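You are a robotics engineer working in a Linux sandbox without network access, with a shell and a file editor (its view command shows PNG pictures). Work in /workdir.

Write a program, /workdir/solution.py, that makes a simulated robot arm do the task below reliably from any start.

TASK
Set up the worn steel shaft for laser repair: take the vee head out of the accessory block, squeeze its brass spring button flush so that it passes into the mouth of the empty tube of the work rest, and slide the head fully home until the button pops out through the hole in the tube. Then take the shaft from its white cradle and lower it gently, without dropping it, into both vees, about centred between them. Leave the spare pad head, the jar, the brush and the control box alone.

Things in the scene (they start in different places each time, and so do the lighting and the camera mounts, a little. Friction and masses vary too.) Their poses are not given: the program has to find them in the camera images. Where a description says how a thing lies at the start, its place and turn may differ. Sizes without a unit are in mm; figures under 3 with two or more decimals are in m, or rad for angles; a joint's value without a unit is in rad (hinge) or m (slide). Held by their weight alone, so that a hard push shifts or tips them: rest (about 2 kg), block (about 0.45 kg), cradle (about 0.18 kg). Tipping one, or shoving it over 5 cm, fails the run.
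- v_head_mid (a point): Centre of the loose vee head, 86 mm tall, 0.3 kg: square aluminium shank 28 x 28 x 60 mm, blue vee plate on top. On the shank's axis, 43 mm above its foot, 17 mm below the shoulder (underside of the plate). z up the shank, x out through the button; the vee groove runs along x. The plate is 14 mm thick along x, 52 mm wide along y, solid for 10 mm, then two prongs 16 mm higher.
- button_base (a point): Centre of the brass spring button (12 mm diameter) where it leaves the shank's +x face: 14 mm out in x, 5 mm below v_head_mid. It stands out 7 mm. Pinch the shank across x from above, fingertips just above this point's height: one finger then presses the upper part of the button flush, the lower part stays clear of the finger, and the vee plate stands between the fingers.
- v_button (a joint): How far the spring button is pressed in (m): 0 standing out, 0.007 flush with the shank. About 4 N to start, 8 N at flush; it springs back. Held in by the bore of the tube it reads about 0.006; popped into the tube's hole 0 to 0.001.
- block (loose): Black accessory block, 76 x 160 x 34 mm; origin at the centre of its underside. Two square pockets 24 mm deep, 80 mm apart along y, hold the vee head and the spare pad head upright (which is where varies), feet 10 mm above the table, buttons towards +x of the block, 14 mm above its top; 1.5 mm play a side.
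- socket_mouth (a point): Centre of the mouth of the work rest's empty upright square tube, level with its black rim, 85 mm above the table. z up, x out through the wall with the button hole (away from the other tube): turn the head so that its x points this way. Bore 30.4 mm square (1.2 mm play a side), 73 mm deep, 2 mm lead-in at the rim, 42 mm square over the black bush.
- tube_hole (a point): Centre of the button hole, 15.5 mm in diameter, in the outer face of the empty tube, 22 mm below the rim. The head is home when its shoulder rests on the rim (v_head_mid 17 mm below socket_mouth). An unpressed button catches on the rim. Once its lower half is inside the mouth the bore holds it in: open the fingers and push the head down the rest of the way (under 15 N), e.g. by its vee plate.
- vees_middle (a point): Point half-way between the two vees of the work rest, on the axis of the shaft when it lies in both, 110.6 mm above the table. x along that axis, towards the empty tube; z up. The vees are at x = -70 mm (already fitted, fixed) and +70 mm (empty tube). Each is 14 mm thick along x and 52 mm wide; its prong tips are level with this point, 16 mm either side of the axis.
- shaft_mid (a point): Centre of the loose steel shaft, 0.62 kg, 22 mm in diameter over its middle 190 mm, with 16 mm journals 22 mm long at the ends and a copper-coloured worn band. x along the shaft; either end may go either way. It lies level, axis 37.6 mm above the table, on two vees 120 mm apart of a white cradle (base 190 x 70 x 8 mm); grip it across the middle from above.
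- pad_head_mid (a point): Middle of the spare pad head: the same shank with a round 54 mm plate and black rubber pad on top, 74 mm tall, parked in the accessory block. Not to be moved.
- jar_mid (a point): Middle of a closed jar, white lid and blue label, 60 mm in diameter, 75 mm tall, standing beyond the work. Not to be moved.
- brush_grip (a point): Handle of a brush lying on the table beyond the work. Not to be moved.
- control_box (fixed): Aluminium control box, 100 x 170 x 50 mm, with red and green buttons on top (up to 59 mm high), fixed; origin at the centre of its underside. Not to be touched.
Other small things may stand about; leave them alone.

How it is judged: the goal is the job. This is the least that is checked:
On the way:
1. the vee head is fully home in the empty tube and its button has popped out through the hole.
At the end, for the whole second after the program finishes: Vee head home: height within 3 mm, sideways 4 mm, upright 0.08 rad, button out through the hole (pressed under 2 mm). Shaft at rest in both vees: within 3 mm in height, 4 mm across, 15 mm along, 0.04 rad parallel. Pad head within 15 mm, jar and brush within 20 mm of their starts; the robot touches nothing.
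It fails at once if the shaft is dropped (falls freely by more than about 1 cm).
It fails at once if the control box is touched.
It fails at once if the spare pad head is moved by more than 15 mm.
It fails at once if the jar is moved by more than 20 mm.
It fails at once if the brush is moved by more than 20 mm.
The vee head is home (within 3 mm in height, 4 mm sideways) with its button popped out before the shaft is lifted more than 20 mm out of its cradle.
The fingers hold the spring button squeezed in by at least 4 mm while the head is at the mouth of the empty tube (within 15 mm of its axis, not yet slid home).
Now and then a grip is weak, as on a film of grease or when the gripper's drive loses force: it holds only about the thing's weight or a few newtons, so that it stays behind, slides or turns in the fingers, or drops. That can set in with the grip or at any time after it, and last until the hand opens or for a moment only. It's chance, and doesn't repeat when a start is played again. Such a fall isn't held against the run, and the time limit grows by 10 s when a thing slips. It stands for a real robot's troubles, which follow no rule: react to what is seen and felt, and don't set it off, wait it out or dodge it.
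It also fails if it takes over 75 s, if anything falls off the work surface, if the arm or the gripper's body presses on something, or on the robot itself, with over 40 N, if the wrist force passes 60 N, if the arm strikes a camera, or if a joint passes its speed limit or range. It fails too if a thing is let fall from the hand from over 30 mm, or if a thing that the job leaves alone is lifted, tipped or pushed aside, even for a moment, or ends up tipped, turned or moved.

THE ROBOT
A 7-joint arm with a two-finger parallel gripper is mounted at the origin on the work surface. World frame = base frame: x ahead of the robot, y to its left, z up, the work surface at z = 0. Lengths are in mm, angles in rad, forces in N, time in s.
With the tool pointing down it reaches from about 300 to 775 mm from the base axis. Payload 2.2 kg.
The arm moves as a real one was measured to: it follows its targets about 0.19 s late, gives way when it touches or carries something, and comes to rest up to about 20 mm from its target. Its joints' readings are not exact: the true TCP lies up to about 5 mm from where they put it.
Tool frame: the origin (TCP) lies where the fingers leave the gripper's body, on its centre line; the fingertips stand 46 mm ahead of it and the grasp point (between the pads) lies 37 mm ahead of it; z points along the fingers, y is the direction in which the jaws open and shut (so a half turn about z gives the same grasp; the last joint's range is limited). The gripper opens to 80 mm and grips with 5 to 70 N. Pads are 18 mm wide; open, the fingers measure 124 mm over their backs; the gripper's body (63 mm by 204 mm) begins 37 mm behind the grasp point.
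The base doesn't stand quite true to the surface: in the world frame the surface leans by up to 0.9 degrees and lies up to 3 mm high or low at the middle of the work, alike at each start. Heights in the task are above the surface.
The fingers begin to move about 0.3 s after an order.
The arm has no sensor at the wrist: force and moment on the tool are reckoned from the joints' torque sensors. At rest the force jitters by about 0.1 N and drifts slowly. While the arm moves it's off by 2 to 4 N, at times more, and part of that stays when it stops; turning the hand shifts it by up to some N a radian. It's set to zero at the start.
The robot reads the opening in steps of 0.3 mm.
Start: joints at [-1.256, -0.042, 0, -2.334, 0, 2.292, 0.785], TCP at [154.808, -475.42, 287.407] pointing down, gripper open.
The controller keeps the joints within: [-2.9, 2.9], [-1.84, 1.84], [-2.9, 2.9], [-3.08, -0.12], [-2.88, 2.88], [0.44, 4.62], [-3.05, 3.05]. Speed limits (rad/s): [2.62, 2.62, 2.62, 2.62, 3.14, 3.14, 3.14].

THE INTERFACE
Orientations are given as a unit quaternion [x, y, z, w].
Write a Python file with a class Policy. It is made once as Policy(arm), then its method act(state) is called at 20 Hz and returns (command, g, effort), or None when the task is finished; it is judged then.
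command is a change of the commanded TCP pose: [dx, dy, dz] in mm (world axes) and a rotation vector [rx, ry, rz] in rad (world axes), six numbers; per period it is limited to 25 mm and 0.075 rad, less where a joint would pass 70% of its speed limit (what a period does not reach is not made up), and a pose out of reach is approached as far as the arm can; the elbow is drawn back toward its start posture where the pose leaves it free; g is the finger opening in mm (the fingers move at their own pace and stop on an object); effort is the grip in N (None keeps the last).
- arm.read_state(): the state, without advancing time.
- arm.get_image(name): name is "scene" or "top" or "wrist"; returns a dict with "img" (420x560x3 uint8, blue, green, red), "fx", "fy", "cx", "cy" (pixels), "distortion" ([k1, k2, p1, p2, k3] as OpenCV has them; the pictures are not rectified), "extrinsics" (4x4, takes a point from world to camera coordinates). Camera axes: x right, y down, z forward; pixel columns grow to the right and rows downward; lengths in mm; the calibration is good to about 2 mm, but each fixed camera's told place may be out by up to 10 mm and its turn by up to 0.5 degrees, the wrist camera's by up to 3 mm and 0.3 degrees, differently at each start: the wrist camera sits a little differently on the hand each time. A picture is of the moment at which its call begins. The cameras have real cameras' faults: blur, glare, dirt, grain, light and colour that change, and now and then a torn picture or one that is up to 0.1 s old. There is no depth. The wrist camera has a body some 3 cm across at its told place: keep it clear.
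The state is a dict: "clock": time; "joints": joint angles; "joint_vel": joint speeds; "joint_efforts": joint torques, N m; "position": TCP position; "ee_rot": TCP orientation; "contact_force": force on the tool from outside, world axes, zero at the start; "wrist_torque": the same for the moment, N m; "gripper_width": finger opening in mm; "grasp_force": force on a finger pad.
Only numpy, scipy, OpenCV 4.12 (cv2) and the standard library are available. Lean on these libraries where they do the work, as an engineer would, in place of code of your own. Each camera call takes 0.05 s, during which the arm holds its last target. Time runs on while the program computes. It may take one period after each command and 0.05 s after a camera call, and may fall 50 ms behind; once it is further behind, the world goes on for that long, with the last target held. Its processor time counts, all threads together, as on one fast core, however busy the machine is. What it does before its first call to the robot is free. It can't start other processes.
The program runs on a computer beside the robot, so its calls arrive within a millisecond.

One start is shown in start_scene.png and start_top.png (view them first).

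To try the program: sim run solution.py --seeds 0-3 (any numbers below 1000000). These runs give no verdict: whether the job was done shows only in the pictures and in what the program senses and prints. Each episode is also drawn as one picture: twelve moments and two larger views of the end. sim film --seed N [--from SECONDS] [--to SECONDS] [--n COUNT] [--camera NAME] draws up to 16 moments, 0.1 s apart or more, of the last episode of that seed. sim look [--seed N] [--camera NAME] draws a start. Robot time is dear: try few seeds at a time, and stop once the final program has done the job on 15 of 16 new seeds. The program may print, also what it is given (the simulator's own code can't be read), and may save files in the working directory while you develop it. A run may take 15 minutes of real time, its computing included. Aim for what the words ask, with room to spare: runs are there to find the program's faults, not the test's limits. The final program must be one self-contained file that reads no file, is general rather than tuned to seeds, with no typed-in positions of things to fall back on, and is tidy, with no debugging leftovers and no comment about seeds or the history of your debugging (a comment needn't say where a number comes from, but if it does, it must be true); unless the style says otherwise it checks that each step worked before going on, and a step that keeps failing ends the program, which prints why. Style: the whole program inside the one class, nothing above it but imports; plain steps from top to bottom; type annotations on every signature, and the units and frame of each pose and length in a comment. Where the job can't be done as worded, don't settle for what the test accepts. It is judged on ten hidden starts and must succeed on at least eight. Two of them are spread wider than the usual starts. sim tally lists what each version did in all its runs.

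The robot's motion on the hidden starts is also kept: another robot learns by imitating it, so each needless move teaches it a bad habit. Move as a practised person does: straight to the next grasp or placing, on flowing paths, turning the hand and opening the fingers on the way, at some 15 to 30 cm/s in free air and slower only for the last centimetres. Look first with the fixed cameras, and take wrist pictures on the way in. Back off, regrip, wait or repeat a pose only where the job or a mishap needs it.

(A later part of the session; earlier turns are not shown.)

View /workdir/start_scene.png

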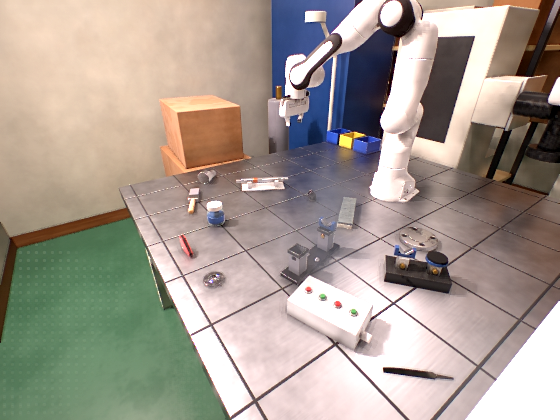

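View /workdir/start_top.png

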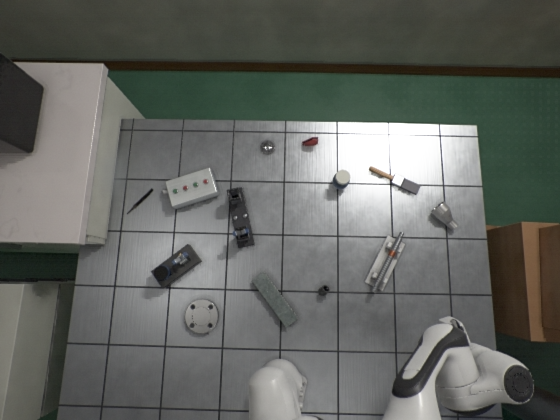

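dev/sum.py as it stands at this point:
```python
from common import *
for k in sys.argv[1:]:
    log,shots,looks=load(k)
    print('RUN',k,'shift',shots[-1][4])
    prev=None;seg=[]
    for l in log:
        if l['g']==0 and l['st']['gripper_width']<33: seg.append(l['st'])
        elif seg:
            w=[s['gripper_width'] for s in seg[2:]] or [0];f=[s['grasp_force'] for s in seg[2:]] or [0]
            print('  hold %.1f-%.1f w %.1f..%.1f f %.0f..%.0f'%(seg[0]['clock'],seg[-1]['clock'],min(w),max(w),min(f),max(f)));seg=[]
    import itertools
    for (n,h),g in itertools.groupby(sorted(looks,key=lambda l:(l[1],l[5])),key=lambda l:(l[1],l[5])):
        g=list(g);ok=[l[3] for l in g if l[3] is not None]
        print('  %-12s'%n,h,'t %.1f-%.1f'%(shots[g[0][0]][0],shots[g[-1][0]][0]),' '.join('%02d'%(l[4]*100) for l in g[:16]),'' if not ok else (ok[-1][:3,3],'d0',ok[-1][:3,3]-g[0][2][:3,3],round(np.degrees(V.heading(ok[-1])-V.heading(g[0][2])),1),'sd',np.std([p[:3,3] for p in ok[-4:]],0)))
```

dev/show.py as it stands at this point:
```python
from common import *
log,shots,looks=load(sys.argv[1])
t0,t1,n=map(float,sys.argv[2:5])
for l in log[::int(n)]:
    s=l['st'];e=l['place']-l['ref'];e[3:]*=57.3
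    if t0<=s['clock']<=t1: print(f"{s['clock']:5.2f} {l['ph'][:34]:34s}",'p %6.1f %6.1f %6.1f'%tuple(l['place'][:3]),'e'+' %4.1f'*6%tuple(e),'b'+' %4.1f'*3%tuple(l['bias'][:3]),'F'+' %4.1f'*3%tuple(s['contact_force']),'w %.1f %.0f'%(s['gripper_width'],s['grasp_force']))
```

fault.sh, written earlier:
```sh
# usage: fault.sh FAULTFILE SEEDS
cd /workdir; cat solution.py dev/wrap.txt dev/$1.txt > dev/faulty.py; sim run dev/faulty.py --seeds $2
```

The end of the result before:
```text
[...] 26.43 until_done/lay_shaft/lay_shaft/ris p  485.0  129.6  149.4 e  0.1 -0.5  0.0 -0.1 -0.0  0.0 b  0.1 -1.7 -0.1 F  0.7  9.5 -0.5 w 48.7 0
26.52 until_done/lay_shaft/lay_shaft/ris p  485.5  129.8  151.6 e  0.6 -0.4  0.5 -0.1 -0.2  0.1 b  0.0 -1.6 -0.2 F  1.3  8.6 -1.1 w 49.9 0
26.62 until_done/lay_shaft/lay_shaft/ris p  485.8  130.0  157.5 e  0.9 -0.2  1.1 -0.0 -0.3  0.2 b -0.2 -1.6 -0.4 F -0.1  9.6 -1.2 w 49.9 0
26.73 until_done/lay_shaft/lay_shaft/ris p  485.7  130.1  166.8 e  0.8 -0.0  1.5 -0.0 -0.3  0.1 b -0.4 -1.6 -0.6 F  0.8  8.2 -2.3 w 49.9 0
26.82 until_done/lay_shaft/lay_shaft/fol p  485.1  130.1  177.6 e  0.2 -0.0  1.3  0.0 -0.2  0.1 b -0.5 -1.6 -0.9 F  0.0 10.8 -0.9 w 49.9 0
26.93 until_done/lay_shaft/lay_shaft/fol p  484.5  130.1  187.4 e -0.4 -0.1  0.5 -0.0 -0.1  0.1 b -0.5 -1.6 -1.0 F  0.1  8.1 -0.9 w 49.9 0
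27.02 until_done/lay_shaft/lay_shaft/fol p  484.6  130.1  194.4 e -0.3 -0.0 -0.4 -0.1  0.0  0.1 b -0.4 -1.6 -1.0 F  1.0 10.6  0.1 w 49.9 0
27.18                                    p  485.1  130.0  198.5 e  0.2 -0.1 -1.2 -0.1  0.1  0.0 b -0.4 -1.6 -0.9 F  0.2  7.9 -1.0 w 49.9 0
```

```bash
cd /workdir && cat > dev/f_a.txt <<'E'

_B2 = Policy
class Policy(_B2):
    # head held 6 mm too shallow; shaft stays behind at the first lift
    def take(s,name,pose,w,weight):
        s.n=getattr(s,'n',{}); s.n[name]=s.n.get(name,0)+1
        if name=='head' and s.n[name]==1:
            s.opening=56.0
            s.stroke(s.end()+(0,0,6,0,0,0),ramp=0.2); yield from s.follow(-0.2)
        yield from super().take(name,pose,w,weight)
        if name=='shaft' and s.n[name]==1: s.open_at=(s.state['clock']-1,s.state['clock']+0.6,30.0)
    def command(s):
        c=super().command()
        a,b,g=getattr(s,'open_at',(0,0,0))
        if a<=s.state['clock']<b: return c[0],g,c[2]
        return c
E
cat > dev/f_b.txt <<'E'

_B2 = Policy
class Policy(_B2):
    # head stays behind at the first lift; shaft is dropped on the way
    def take(s,name,pose,w,weight):
        s.n=getattr(s,'n',{}); s.n[name]=s.n.get(name,0)+1
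        yield from super().take(name,pose,w,weight)
        t=s.state['clock']
        if name=='head' and s.n[name]==1: s.open_at=(t-1,t+0.55,40.0)
        if name=='shaft' and s.n[name]==1: s.open_at=(t+0.25,t+0.55,30.0)
    def command(s):
        c=super().command()
        a,b,g=getattr(s,'open_at',(0,0,0))
        if a<=s.state['clock']<b: return c[0],g,c[2]
        return c
E
bash dev/fault.sh f_a 20; bash dev/fault.sh f_b 21
```

```text
seed 20: ran (19.82 s, 0.57 s of it while the program computed)
  peaks (forces smoothed over 0.04 s; joint_speed as a share of its limit): {'wrist_N': 24.8, 'joint_speed': 0.26}
  printed:
    /workdir/data/run_013.pkl
      press t 5.4 z-floor 0.4 z-rim 12.7 touched 0
      press t 10.9 z-floor 9.8 z-rim 57.8 touched 0
      press t 11.7 z-floor 53.5 z-rim 56.2 touched 1
    11.7 s: the head stands 32 mm proud, squeezing its button again.
      press t 13.0 z-floor 9.3 z-rim 57.3 touched 0
      press t 13.5 z-floor 53.5 z-rim 56.2 touched 1
    13.5 s: the head stands 31 mm proud, squeezing its button again.
      press t 14.8 z-floor 8.9 z-rim 56.9 touched 0
      press t 15.4 z-floor 53.1 z-rim 55.8 touched 1
    15.4 s: the head stands 31 mm proud, squeezing its button again.
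      press t 16.7 z-floor 8.5 z-rim 56.5 touched 0
      press t 17.2 z-floor 52.9 z-rim 55.6 touched 1
    17.2 s: the head stands 31 mm proud, squeezing its button again.
      press t 18.5 z-floor 7.8 z-rim 55.8 touched 0
    Stopped: the head does not go home.
seed 20 drawn, picture: /workdir/pics/film_31_20.png
1 run
seed 21: ran (35.24 s, 1.19 s of it while the program computed)
  peaks (forces smoothed over 0.04 s; joint_speed as a share of its limit): {'wrist_N': 14.78, 'joint_speed': 0.32}
  printed:
    /workdir/data/run_014.pkl
      press t 6.3 z-floor -0.8 z-rim 11.7 touched 0
    7.9 s: the head slipped out of the fingers.
      press t 11.6 z-floor -0.6 z-rim 12.1 touched 0
      press t 17.0 z-floor 0.5 z-rim 48.5 touched 0
      press t 18.5 z-floor 21.5 z-rim 24.2 touched 1
      press t 22.7 z-floor -0.5 z-rim -14.2 touched 0
    24.3 s: the shaft slipped out of the fingers.
      press t 28.0 z-floor 0.4 z-rim -13.6 touched 0
      press t 32.4 z-floor 8.1 z-rim 58.0 touched 1
    Done: the head is home and the shaft lies in both vees.
seed 21 drawn, picture: /workdir/pics/film_32_21.png
1 run
```

```bash
cd /workdir && export OMP_NUM_THREADS=1 OPENBLAS_NUM_THREADS=1; python3 dev/sum.py 13; python3 dev/show.py 13 9 14 1; sim film --seed 20 --from 10 --to 13.5 --n 8 --camera wrist
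```

View /workdir/pics/film_32_21.png

```text
RUN 13 shift [-0.66 -0.14  0.7 ]
  hold 6.6-10.8 w 27.5..27.5 f 70..71
  hold 12.3-12.9 w 27.8..27.8 f 69..70
  hold 14.2-14.8 w 27.8..27.8 f 69..70
  hold 16.0-16.6 w 27.8..27.8 f 70..71
  block        0 t 3.9-4.8 55 67 74 73 69 65 61 52 51 51 (array([532.  , 206.92,  55.29]), 'd0', array([ 4.04, -0.21,  2.29]), np.float64(-1.9), 'sd', array([0.12, 0.19, 0.43]))
  head         1 t 8.2-9.0 52 48 49 46 44 48 48 48 51 (array([-1.48,  0.36, 47.82]), 'd0', array([-1.42,  0.36,  0.02]), np.float64(-0.1), 'sd', array([0.19, 0.06, 0.01]))
  rest         0 t 8.3-9.0 43 48 53 61 63 63 62 61 (array([579.65, -10.59,  88.05]), 'd0', array([-4.14,  4.35,  3.05]), np.float64(-0.0), 'sd', array([0.09, 0.07, 0.07]))
 9.02 until_done/fit_head/insert_head/lo p  579.5  -11.4  197.1 e -0.6 -0.1  1.1 -0.1  0.0  0.2 b  0.5  1.1  0.5 F -0.8  0.0 -2.4 w 27.5 70
 9.07 until_done/fit_head/insert_head/lo p  579.3  -11.2  193.4 e -0.7  0.0  0.7 -0.2 -0.1  0.3 b  0.5  1.2  0.4 F -0.4  0.6 -2.6 w 27.5 70
 9.12 until_done/fit_head/insert_head/lo p  579.2  -11.0  190.6 e -0.8  0.2  0.2 -0.2 -0.1  0.3 b  0.6  1.2  0.4 F -1.5  2.2 -2.2 w 27.5 70
 9.17 until_done/fit_head/insert_head/lo p  579.2  -10.9  188.8 e -0.9  0.5 -0.5 -0.1 -0.1  0.2 b  0.6  1.1  0.5 F -1.9  1.5 -2.5 w 27.5 70
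 9.22 until_done/fit_head/insert_head/lo p  579.3  -10.8  187.4 e -1.0  0.8 -1.3 -0.0 -0.0  0.0 b  0.7  1.1  0.6 F -1.8  1.6 -2.1 w 27.5 70
 9.27 until_done/fit_head/insert_head/lo p  579.6  -10.7  186.1 e -0.8  1.0 -1.8  0.0 -0.0 -0.1 b  0.8  1.0  0.7 F -0.8  2.8 -0.5 w 27.5 70
 9.32 until_done/fit_head/insert_head/lo p  579.8  -10.7  184.6 e -0.7  1.2 -2.0  0.1  0.1 -0.1 b  0.8  0.9  0.9 F -1.4  0.9 -1.2 w 27.5 70
 9.37 until_done/fit_head/insert_head/lo p  580.0  -10.6  183.0 e -0.6  1.2 -1.9  0.0  0.1 -0.1 b  0.9  0.8  1.1 F -0.6 -0.5 -0.2 w 27.5 70
 9.42 until_done/fit_head/insert_head/lo p  580.1  -10.6  181.4 e -0.5  1.2 -1.7  0.0  0.0 -0.1 b  0.9  0.6  1.2 F  0.2 -0.2  0.4 w 27.5 70
 9.47 until_done/fit_head/insert_head/lo p  580.2  -10.6  179.9 e -0.3  1.2 -1.5  0.0  0.0 -0.1 b  1.0  0.5  1.3 F -0.0  2.0 -0.5 w 27.5 70
 9.52 until_done/fit_head/insert_head/lo p  580.3  -10.6  178.4 e -0.2  1.2 -1.2  0.0  0.0 -0.1 b  1.0  0.4  1.4 F -0.1  2.1 -1.4 w 27.5 70
 9.57 until_done/fit_head/insert_head/lo p  580.4  -10.6  177.0 e -0.1  1.2 -0.9  0.1 -0.0 -0.1 b  1.0  0.3  1.5 F  0.3  1.3 -1.7 w 27.5 70
 9.62 until_done/fit_head/insert_head/lo p  580.5  -10.6  175.5 e -0.0  1.2 -0.6  0.1 -0.0 -0.1 b  1.0  0.2  1.6 F -1.0 -0.3 -2.0 w 27.5 70
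 9.67 until_done/fit_head/insert_head/lo p  580.6  -10.7  174.0 e  0.1  1.2 -0.4  0.1 -0.0 -0.1 b  1.0  0.1  1.6 F -0.2  0.9 -2.4 w 27.5 70
 9.72 until_done/fit_head/insert_head/lo p  580.7  -10.7  172.4 e  0.1  1.1 -0.2  0.1 -0.0 -0.1 b  1.0  0.1  1.6 F  0.7  0.5 -1.1 w 27.5 70
 9.77 until_done/fit_head/insert_head/lo p  580.7  -10.8  170.8 e  0.2  1.0 -0.1  0.1 -0.0 -0.1 b  1.0  0.1  1.6 F -0.0  0.3 -1.5 w 27.5 70
 9.82 until_done/fit_head/insert_head/lo p  580.7  -10.9  169.1 e  0.2  0.9 -0.0  0.1 -0.0 -0.1 b  1.0  0.1  1.6 F -1.3  0.3 -2.0 w 27.5 70
 9.87 until_done/fit_head/insert_head/lo p  580.7  -11.0  167.3 e  0.2  0.9 -0.0  0.0 -0.0 -0.2 b  1.0  0.1  1.6 F -0.9  1.5 -1.5 w 27.5 70
 9.92 until_done/fit_head/insert_head/lo p  580.7  -11.0  165.6 e  0.2  0.9 -0.0  0.1 -0.0 -0.2 b  1.0  0.1  1.6 F -0.3  0.7 -0.5 w 27.5 70
 9.97 until_done/fit_head/insert_head/lo p  580.7  -11.0  163.7 e  0.2  0.9 -0.1  0.1 -0.0 -0.2 b  1.0  0.1  1.6 F -0.3  0.3 -1.1 w 27.5 70
10.02 until_done/fit_head/insert_head/lo p  580.7  -11.0  161.9 e  0.2  0.9 -0.2  0.1 -0.0 -0.2 b  1.0  0.1  1.6 F -1.1  0.7 -1.7 w 27.5 70
10.07 until_done/fit_head/insert_head/lo p  580.7  -11.0  160.1 e  0.2  0.9 -0.2  0.1 -0.0 -0.2 b  1.0  0.1  1.7 F -0.5  0.6 -1.4 w 27.5 70
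10.12 until_done/fit_head/insert_head/lo p  580.7  -11.0  158.3 e  0.2  0.9 -0.3  0.1 -0.0 -0.2 b  1.0  0.1  1.7 F -0.6 -0.5 -2.1 w 27.5 70
10.17 until_done/fit_head/insert_head/lo p  580.7  -11.0  156.6 e  0.2  0.9 -0.3  0.1 -0.0 -0.2 b  1.0  0.1  1.7 F -1.0  1.7 -3.6 w 27.5 70
10.22 until_done/fit_head/insert_head/lo p  580.7  -11.0  154.8 e  0.1  0.9 -0.3  0.1 -0.0 -0.2 b  1.0  0.1  1.7 F -0.2  1.1 -1.0 w 27.5 70
10.27 until_done/fit_head/insert_head/lo p  580.6  -11.0  153.1 e  0.1  0.9 -0.3  0.1 -0.0 -0.2 b  1.0  0.1  1.8 F -0.1 -0.2 -1.5 w 27.5 70
10.32 until_done/fit_head/insert_head/lo p  580.6  -11.0  151.3 e  0.1  0.8 -0.3  0.1 -0.0 -0.1 b  1.0  0.1  1.8 F -0.7  2.3 -2.3 w 27.5 70
10.37 until_done/fit_head/insert_head/lo p  580.6  -11.1  149.6 e  0.0  0.8 -0.2  0.0 -0.0 -0.1 b  1.0  0.1  1.8 F  0.1  0.7 -0.1 w 27.5 70
10.42 until_done/fit_head/insert_head/lo p  580.5  -11.1  147.9 e -0.0  0.7 -0.2  0.0  0.0 -0.1 b  1.0  0.1  1.8 F -1.7  0.1 -1.1 w 27.5 70
10.47 until_done/fit_head/insert_head/lo p  580.6  -11.1  146.3 e  0.0  0.7 -0.0  0.0 -0.0 -0.1 b  1.0  0.1  1.8 F -3.1  1.3  2.8 w 27.5 71
10.52 until_done/fit_head/insert_head/lo p  580.8  -11.2  146.1 e  0.3  0.7  1.5  0.0 -0.1 -0.1 b  1.0  0.1  1.7 F -2.6  0.8  0.4 w 27.5 70
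10.57 until_done/fit_head/insert_head/lo p  581.1  -11.2  146.2 e  0.6  0.7  3.4  0.0 -0.2 -0.1 b  1.0  0.1  1.4 F -2.2  1.2  0.6 w 27.5 70
10.62 until_done/fit_head/insert_head/lo p  581.2  -11.2  146.1 e  0.7  0.7  5.0  0.0 -0.3 -0.1 b  1.0  0.1  1.2 F -2.1  0.7  2.5 w 27.5 70
10.67 until_done/fit_head/insert_head/lo p  581.3  -11.2  146.0 e  0.8  0.7  6.6  0.0 -0.3 -0.1 b  1.0  0.1  0.9 F -3.5  1.0  3.5 w 27.5 71
10.72 until_done/fit_head/insert_head/lo p  581.4  -11.2  146.0 e  0.8  0.7  8.2  0.0 -0.3 -0.1 b  1.0  0.1  0.7 F -3.5  1.3  3.7 w 27.5 71
10.77 until_done/fit_head/insert_head/lo p  581.4  -11.2  145.9 e  0.8  0.7  9.4  0.0 -0.3 -0.1 b  1.0  0.1  0.4 F -3.8  1.2  3.8 w 27.5 71
10.82 until_done/fit_head/insert_head/lo p  581.4  -11.2  145.9 e  0.8  0.7  9.8  0.0 -0.3 -0.1 b  1.0  0.1  0.2 F -3.6  1.0  3.8 w 27.5 71
10.87 until_done/fit_head/seat_head/rele p  581.3  -11.2  145.9 e  0.8  0.7  9.8  0.0 -0.3 -0.1 b  1.0  0.1 -0.1 F -3.6  1.1  4.7 w 27.5 71
10.92 until_done/fit_head/seat_head/rele p  581.3  -11.2  145.8 e  0.8  0.7  9.7  0.0 -0.3 -0.1 b  1.0  0.1 -0.3 F -4.0  1.6  5.4 w 27.5 71
10.97 until_done/fit_head/seat_head/rele p  581.3  -11.2  145.7 e  0.8  0.7  9.6  0.0 -0.3 -0.1 b  1.0  0.1 -0.6 F -4.3  1.0  6.4 w 27.5 71
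11.02 until_done/fit_head/seat_head/rele p  581.3  -11.2  145.5 e  0.7  0.6  9.4  0.0 -0.3 -0.1 b  1.0  0.1 -0.9 F -4.6  1.4  9.1 w 27.5 71
11.07 until_done/fit_head/seat_head/rele p  581.3  -11.2  145.4 e  0.7  0.6  9.3  0.0 -0.3 -0.1 b  1.0  0.1 -1.1 F -5.6 -0.0  8.9 w 27.5 71
11.12 until_done/fit_head/seat_head/rele p  581.3  -11.2  145.4 e  0.7  0.6  9.3  0.0 -0.3 -0.1 b  1.0  0.1 -1.4 F -5.3 -0.2  9.1 w 27.5 71
11.17 until_done/fit_head/seat_head/rele p  581.3  -11.2  145.3 e  0.7  0.7  9.3  0.0 -0.3 -0.1 b  1.0  0.1 -1.6 F -5.4  0.2  9.2 w 27.5 71
11.22 until_done/fit_head/seat_head/rele p  581.2  -11.4  145.2 e  0.7  0.5  9.1  0.0 -0.3 -0.1 b  1.0  0.1 -1.9 F -6.7 -0.7  7.8 w 29.7 3
11.27 until_done/fit_head/seat_head/rele p  581.0  -12.1  144.8 e  0.5 -0.3  8.7 -0.0 -0.2 -0.2 b  1.0  0.1 -2.1 F -8.8 -0.7 11.0 w 33.7 5
11.32 until_done/fit_head/seat_head/rele p  581.0  -13.0  144.7 e  0.4 -1.2  8.7 -0.0 -0.2 -0.2 b  1.0  0.1 -2.4 F -7.9 -1.0 13.4 w 38.2 5
11.37 until_done/fit_head/seat_head/pres p  580.9  -14.0  144.7 e  0.3 -2.1  8.6 -0.1 -0.2 -0.1 b  1.0  0.1 -2.6 F -5.8 -0.1 10.7 w 43.1 5
11.42 until_done/fit_head/seat_head/pres p  580.9  -14.8  144.7 e  0.3 -2.9  8.6 -0.1 -0.2 -0.1 b  1.0  0.1 -2.9 F -6.3 -2.1 10.8 w 48.0 5
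11.47 until_done/fit_head/seat_head/pres p  580.8  -15.3  144.7 e  0.3 -3.5  8.6 -0.1 -0.2  0.0 b  1.0  0.1 -3.2 F -7.5 -1.6  9.5 w 53.2 5
11.52 until_done/fit_head/seat_head/pres p  580.8  -15.7  144.7 e  0.3 -3.8  8.6 -0.1 -0.2  0.1 b  1.0  0.1 -3.4 F -4.6 -0.1 10.8 w 57.5 5
11.57 until_done/fit_head/seat_head/pres p  580.8  -15.8  144.5 e  0.3 -3.9  8.7 -0.1 -0.2  0.1 b  1.0  0.1 -3.7 F -6.9 -0.9 13.4 w 59.1 6
11.62 until_done/fit_head/seat_head/pres p  580.7  -15.9  144.3 e  0.2 -4.1  9.5 -0.1 -0.2  0.1 b  1.0  0.1 -3.9 F -7.5  0.1 15.9 w 59.7 7
11.67 until_done/fit_head/seat_head/sque p  580.7  -15.9  144.3 e  0.2 -4.1  0.0 -0.1 -0.2  0.1 b  1.0  0.1 -2.4 F -7.6  0.6 16.4 w 59.7 7
11.72 until_done/fit_head/seat_head/sque p  580.7  -15.9  144.3 e  0.2 -4.1 -0.0 -0.1 -0.2  0.1 b  1.0  0.1 -2.4 F -7.6  0.7 17.1 w 60.0 7
11.77 until_done/fit_head/seat_head/sque p  580.7  -15.9  144.2 e  0.2 -4.1 -0.0 -0.1 -0.2  0.1 b  1.0  0.1 -2.4 F -8.0  0.2 16.1 w 60.0 7
11.82 until_done/fit_head/seat_head/sque p  580.7  -16.0  144.8 e  0.2 -4.1  0.5 -0.1 -0.1  0.1 b  1.0  0.1 -2.4 F -5.0 -0.2  8.9 w 60.0 4
11.87 until_done/fit_head/seat_head/sque p  580.6  -16.0  145.3 e  0.1 -4.1  1.0 -0.1  0.0  0.1 b  1.0  0.1 -2.5 F -4.7  0.1  5.9 w 60.0 2
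11.92 until_done/fit_head/seat_head/sque p  580.6  -16.0  145.4 e  0.0 -4.1  1.1 -0.1  0.1  0.1 b  1.0  0.1 -2.6 F -4.5 -0.3  5.9 w 60.0 2
11.97 until_done/fit_head/seat_head/sque p  580.5  -16.0  145.5 e  0.0 -4.1  1.2 -0.1  0.2  0.1 b  1.0  0.1 -2.7 F -4.9 -0.0  6.1 w 60.0 2
12.02 until_done/fit_head/seat_head/sque p  580.6  -16.0  145.5 e  0.1 -4.1  1.2 -0.1  0.2  0.1 b  1.0  0.1 -2.8 F -3.7 -0.0  8.5 w 57.8 4
12.07 until_done/fit_head/seat_head/sque p  581.0  -15.8  145.7 e  0.4 -3.9  1.4 -0.1  0.0  0.1 b  1.0  0.1 -2.9 F -2.0  0.7  4.0 w 53.9 2
12.12 until_done/fit_head/seat_head/sque p  581.2  -15.4  145.8 e  0.7 -3.6  1.5 -0.1 -0.0  0.1 b  1.0  0.1 -3.1 F -1.4 -0.8  4.2 w 49.3 1
12.17 until_done/fit_head/seat_head/sque p  581.6  -15.0  145.9 e  1.1 -3.2  1.7 -0.0 -0.2  0.1 b  1.0  0.1 -3.2 F -0.2  0.5  2.0 w 44.4 1
12.22 until_done/fit_head/seat_head/sque p  582.5  -14.3  146.0 e  1.9 -2.4  1.7  0.0 -0.4  0.1 b  1.0  0.1 -3.4 F  2.5  1.1  0.6 w 39.5 3
12.27 until_done/fit_head/seat_head/sque p  583.5  -13.4  145.9 e  3.0 -1.5  1.6  0.0 -0.6  0.2 b  1.0  0.1 -3.5 F  2.4  1.0  2.5 w 34.3 3
12.32 until_done/fit_head/seat_head/sque p  584.9  -12.6  145.9 e  4.3 -0.7  1.7  0.0 -0.6  0.3 b  1.0  0.1 -3.6 F  3.0  2.3  2.4 w 29.4 3
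12.37 until_done/fit_head/seat_head/lowe p  585.4  -12.2  145.9 e  4.9 -0.3  1.6  0.0 -0.5  0.3 b  1.0  0.1 -3.8 F -1.7 -0.2  4.5 w 27.8 69
12.42 until_done/fit_head/seat_head/lowe p  585.5  -12.2  145.9 e  4.9 -0.3  1.7  0.0 -0.4  0.3 b  1.0  0.1 -3.9 F -2.0  0.5  2.9 w 27.8 69
12.47 until_done/fit_head/seat_head/lowe p  585.5  -12.2  145.9 e  5.0 -0.3  1.7  0.0 -0.3  0.3 b  1.0  0.1 -4.0 F -3.0  1.1  3.2 w 27.8 69
12.52 until_done/fit_head/seat_head/lowe p  585.6  -12.1  145.9 e  5.1 -0.3  1.6  0.0 -0.3  0.3 b  1.0  0.1 -4.2 F -3.3  1.1  3.7 w 27.8 69
12.57 until_done/fit_head/seat_head/lowe p  585.6  -12.1  145.8 e  5.1 -0.3  1.7  0.0 -0.3  0.3 b  1.0  0.1 -4.3 F -3.4  1.2  5.6 w 27.8 69
12.62 until_done/fit_head/seat_head/lowe p  585.6  -12.1  145.6 e  5.0 -0.3  2.2  0.1 -0.2  0.3 b  1.0  0.1 -4.5 F -3.2  0.7  6.9 w 27.8 70
12.67 until_done/fit_head/seat_head/lowe p  585.6  -12.1  145.5 e  5.1 -0.3  3.5  0.1 -0.2  0.3 b  1.0  0.1 -4.8 F -3.4  0.8  7.8 w 27.8 70
12.72 until_done/fit_head/seat_head/lowe p  585.6  -12.1  145.5 e  5.1 -0.3  5.2  0.1 -0.2  0.3 b  1.0  0.1 -5.0 F -4.3  0.5  8.3 w 27.8 70
12.77 until_done/fit_head/seat_head/lowe p  585.6  -12.1  145.5 e  5.1 -0.3  6.9  0.0 -0.2  0.3 b  1.0  0.1 -5.3 F -4.2  0.5  8.1 w 27.8 70
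12.82 until_done/fit_head/seat_head/lowe p  585.6  -12.1  145.5 e  5.1 -0.3  8.4  0.0 -0.3  0.3 b  1.0  0.1 -5.5 F -4.3  0.8  8.2 w 27.8 70
12.87 until_done/fit_head/seat_head/lowe p  585.6  -12.1  145.5 e  5.1 -0.3  9.2  0.0 -0.3  0.3 b  1.0  0.1 -5.8 F -4.5  0.6  7.8 w 27.8 70
12.92 until_done/fit_head/seat_head/lowe p  585.6  -12.1  145.4 e  5.1 -0.3  9.3  0.0 -0.2  0.2 b  1.0  0.1 -6.1 F -4.2  0.5  8.6 w 27.8 70
12.97 until_done/fit_head/seat_head/rele p  585.6  -12.1  145.3 e  5.1 -0.3  9.3  0.0 -0.2  0.2 b  1.0  0.1 -6.3 F -4.7  0.7  9.0 w 27.8 70
13.02 until_done/fit_head/seat_head/rele p  585.6  -12.1  145.3 e  5.0 -0.3  9.2  0.0 -0.2  0.2 b  1.0  0.1 -6.6 F -4.7  0.8  9.2 w 27.8 70
13.07 until_done/fit_head/seat_head/rele p  585.6  -12.1  145.3 e  5.1 -0.3  9.2  0.0 -0.2  0.2 b  1.0  0.1 -6.8 F -4.7  1.0  9.7 w 27.8 70
13.12 until_done/fit_head/seat_head/rele p  585.6  -12.1  145.3 e  5.0 -0.3  9.2  0.0 -0.2  0.2 b  1.0  0.1 -7.1 F -5.3  1.2  9.9 w 27.8 70
13.17 until_done/fit_head/seat_head/rele p  585.6  -12.1  145.3 e  5.0 -0.3  9.2  0.0 -0.2  0.2 b  1.0  0.1 -7.3 F -5.3  1.2  9.7 w 27.8 70
13.22 until_done/fit_head/seat_head/rele p  585.6  -12.1  145.3 e  5.0 -0.3  9.2  0.0 -0.2  0.2 b  1.0  0.1 -7.6 F -5.0  1.2  9.7 w 27.8 70
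13.27 until_done/fit_head/seat_head/rele p  585.6  -12.1  145.2 e  5.0 -0.3  9.2  0.0 -0.2  0.2 b  1.0  0.1 -7.8 F -5.1  1.1 10.3 w 27.8 70
13.32 until_done/fit_head/seat_head/rele p  585.5  -12.2  145.0 e  5.0 -0.4  8.9  0.0 -0.2  0.1 b  1.0  0.1 -8.1 F -9.4  1.0 11.1 w 30.0 6
13.37 until_done/fit_head/seat_head/rele p  585.4  -12.9  144.7 e  4.8 -1.0  8.7  0.0 -0.2  0.1 b  1.0  0.1 -8.3 F -8.1  1.5 12.7 w 34.0 6
13.42 until_done/fit_head/seat_head/rele p  585.3  -13.4  144.7 e  4.8 -1.6  8.7 -0.0 -0.2  0.0 b  1.0  0.1 -8.6 F -9.5  0.9 15.5 w 38.6 6
13.47 until_done/fit_head/seat_head/pres p  585.0  -14.0  144.4 e  4.5 -2.1  8.4 -0.0 -0.1 -0.0 b  1.0  0.1 -8.9 F -10.1  0.5 16.5 w 43.5 7
13.52 until_done/fit_head/seat_head/sque p  584.8  -14.7  144.2 e  4.3 -2.8  0.0 -0.1 -0.1 -0.1 b  1.0  0.1 -8.6 F -10.0  0.9 17.3 w 48.3 8
13.57 until_done/fit_head/seat_head/sque p  584.8  -15.5  144.2 e  4.3 -3.6 -0.0 -0.1 -0.1 -0.1 b  1.0  0.1 -8.6 F -10.2 -0.2 16.8 w 53.2 7
13.62 until_done/fit_head/seat_head/sque p  584.8  -16.0  144.3 e  4.3 -4.1  0.0 -0.1 -0.1 -0.2 b  1.0  0.1 -8.6 F -8.5 -1.0 15.9 w 57.5 7
13.67 until_done/fit_head/seat_head/sque p  584.5  -16.1  144.7 e  4.0 -4.2  0.5 -0.1 -0.0 -0.2 b  1.0  0.1 -8.6 F -5.5 -0.6 11.0 w 59.1 4
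13.72 until_done/fit_head/seat_head/sque p  584.1  -16.2  145.0 e  3.6 -4.4  0.8 -0.1  0.1 -0.2 b  1.0  0.1 -8.7 F -1.8 -1.3  9.9 w 59.7 4
13.77 until_done/fit_head/seat_head/sque p  584.0  -16.2  145.1 e  3.4 -4.3  0.8 -0.1  0.2 -0.2 b  1.0  0.1 -8.8 F -3.1 -1.0  9.5 w 60.0 4
13.82 until_done/fit_head/seat_head/sque p  584.0  -16.2  145.0 e  3.4 -4.3  0.8 -0.1  0.2 -0.2 b  1.0  0.1 -8.9 F -2.5 -1.0  9.2 w 60.0 4
13.87 until_done/fit_head/seat_head/sque p  584.0  -16.1  145.1 e  3.5 -4.3  0.8 -0.1  0.1 -0.2 b  1.0  0.1 -8.9 F -2.9  1.0 10.7 w 57.8 5
13.92 until_done/fit_head/seat_head/sque p  584.4  -15.9  145.3 e  3.8 -4.1  1.0 -0.1  0.0 -0.2 b  1.0  0.1 -9.0 F -0.3  0.3  6.1 w 53.9 3
13.97 until_done/fit_head/seat_head/sque p  584.5  -15.5  145.3 e  4.0 -3.7  1.1 -0.1 -0.0 -0.1 b  1.0  0.1 -9.1 F -1.7  0.2  6.6 w 49.3 3
picture: /workdir/pics/part_2_20.png
```

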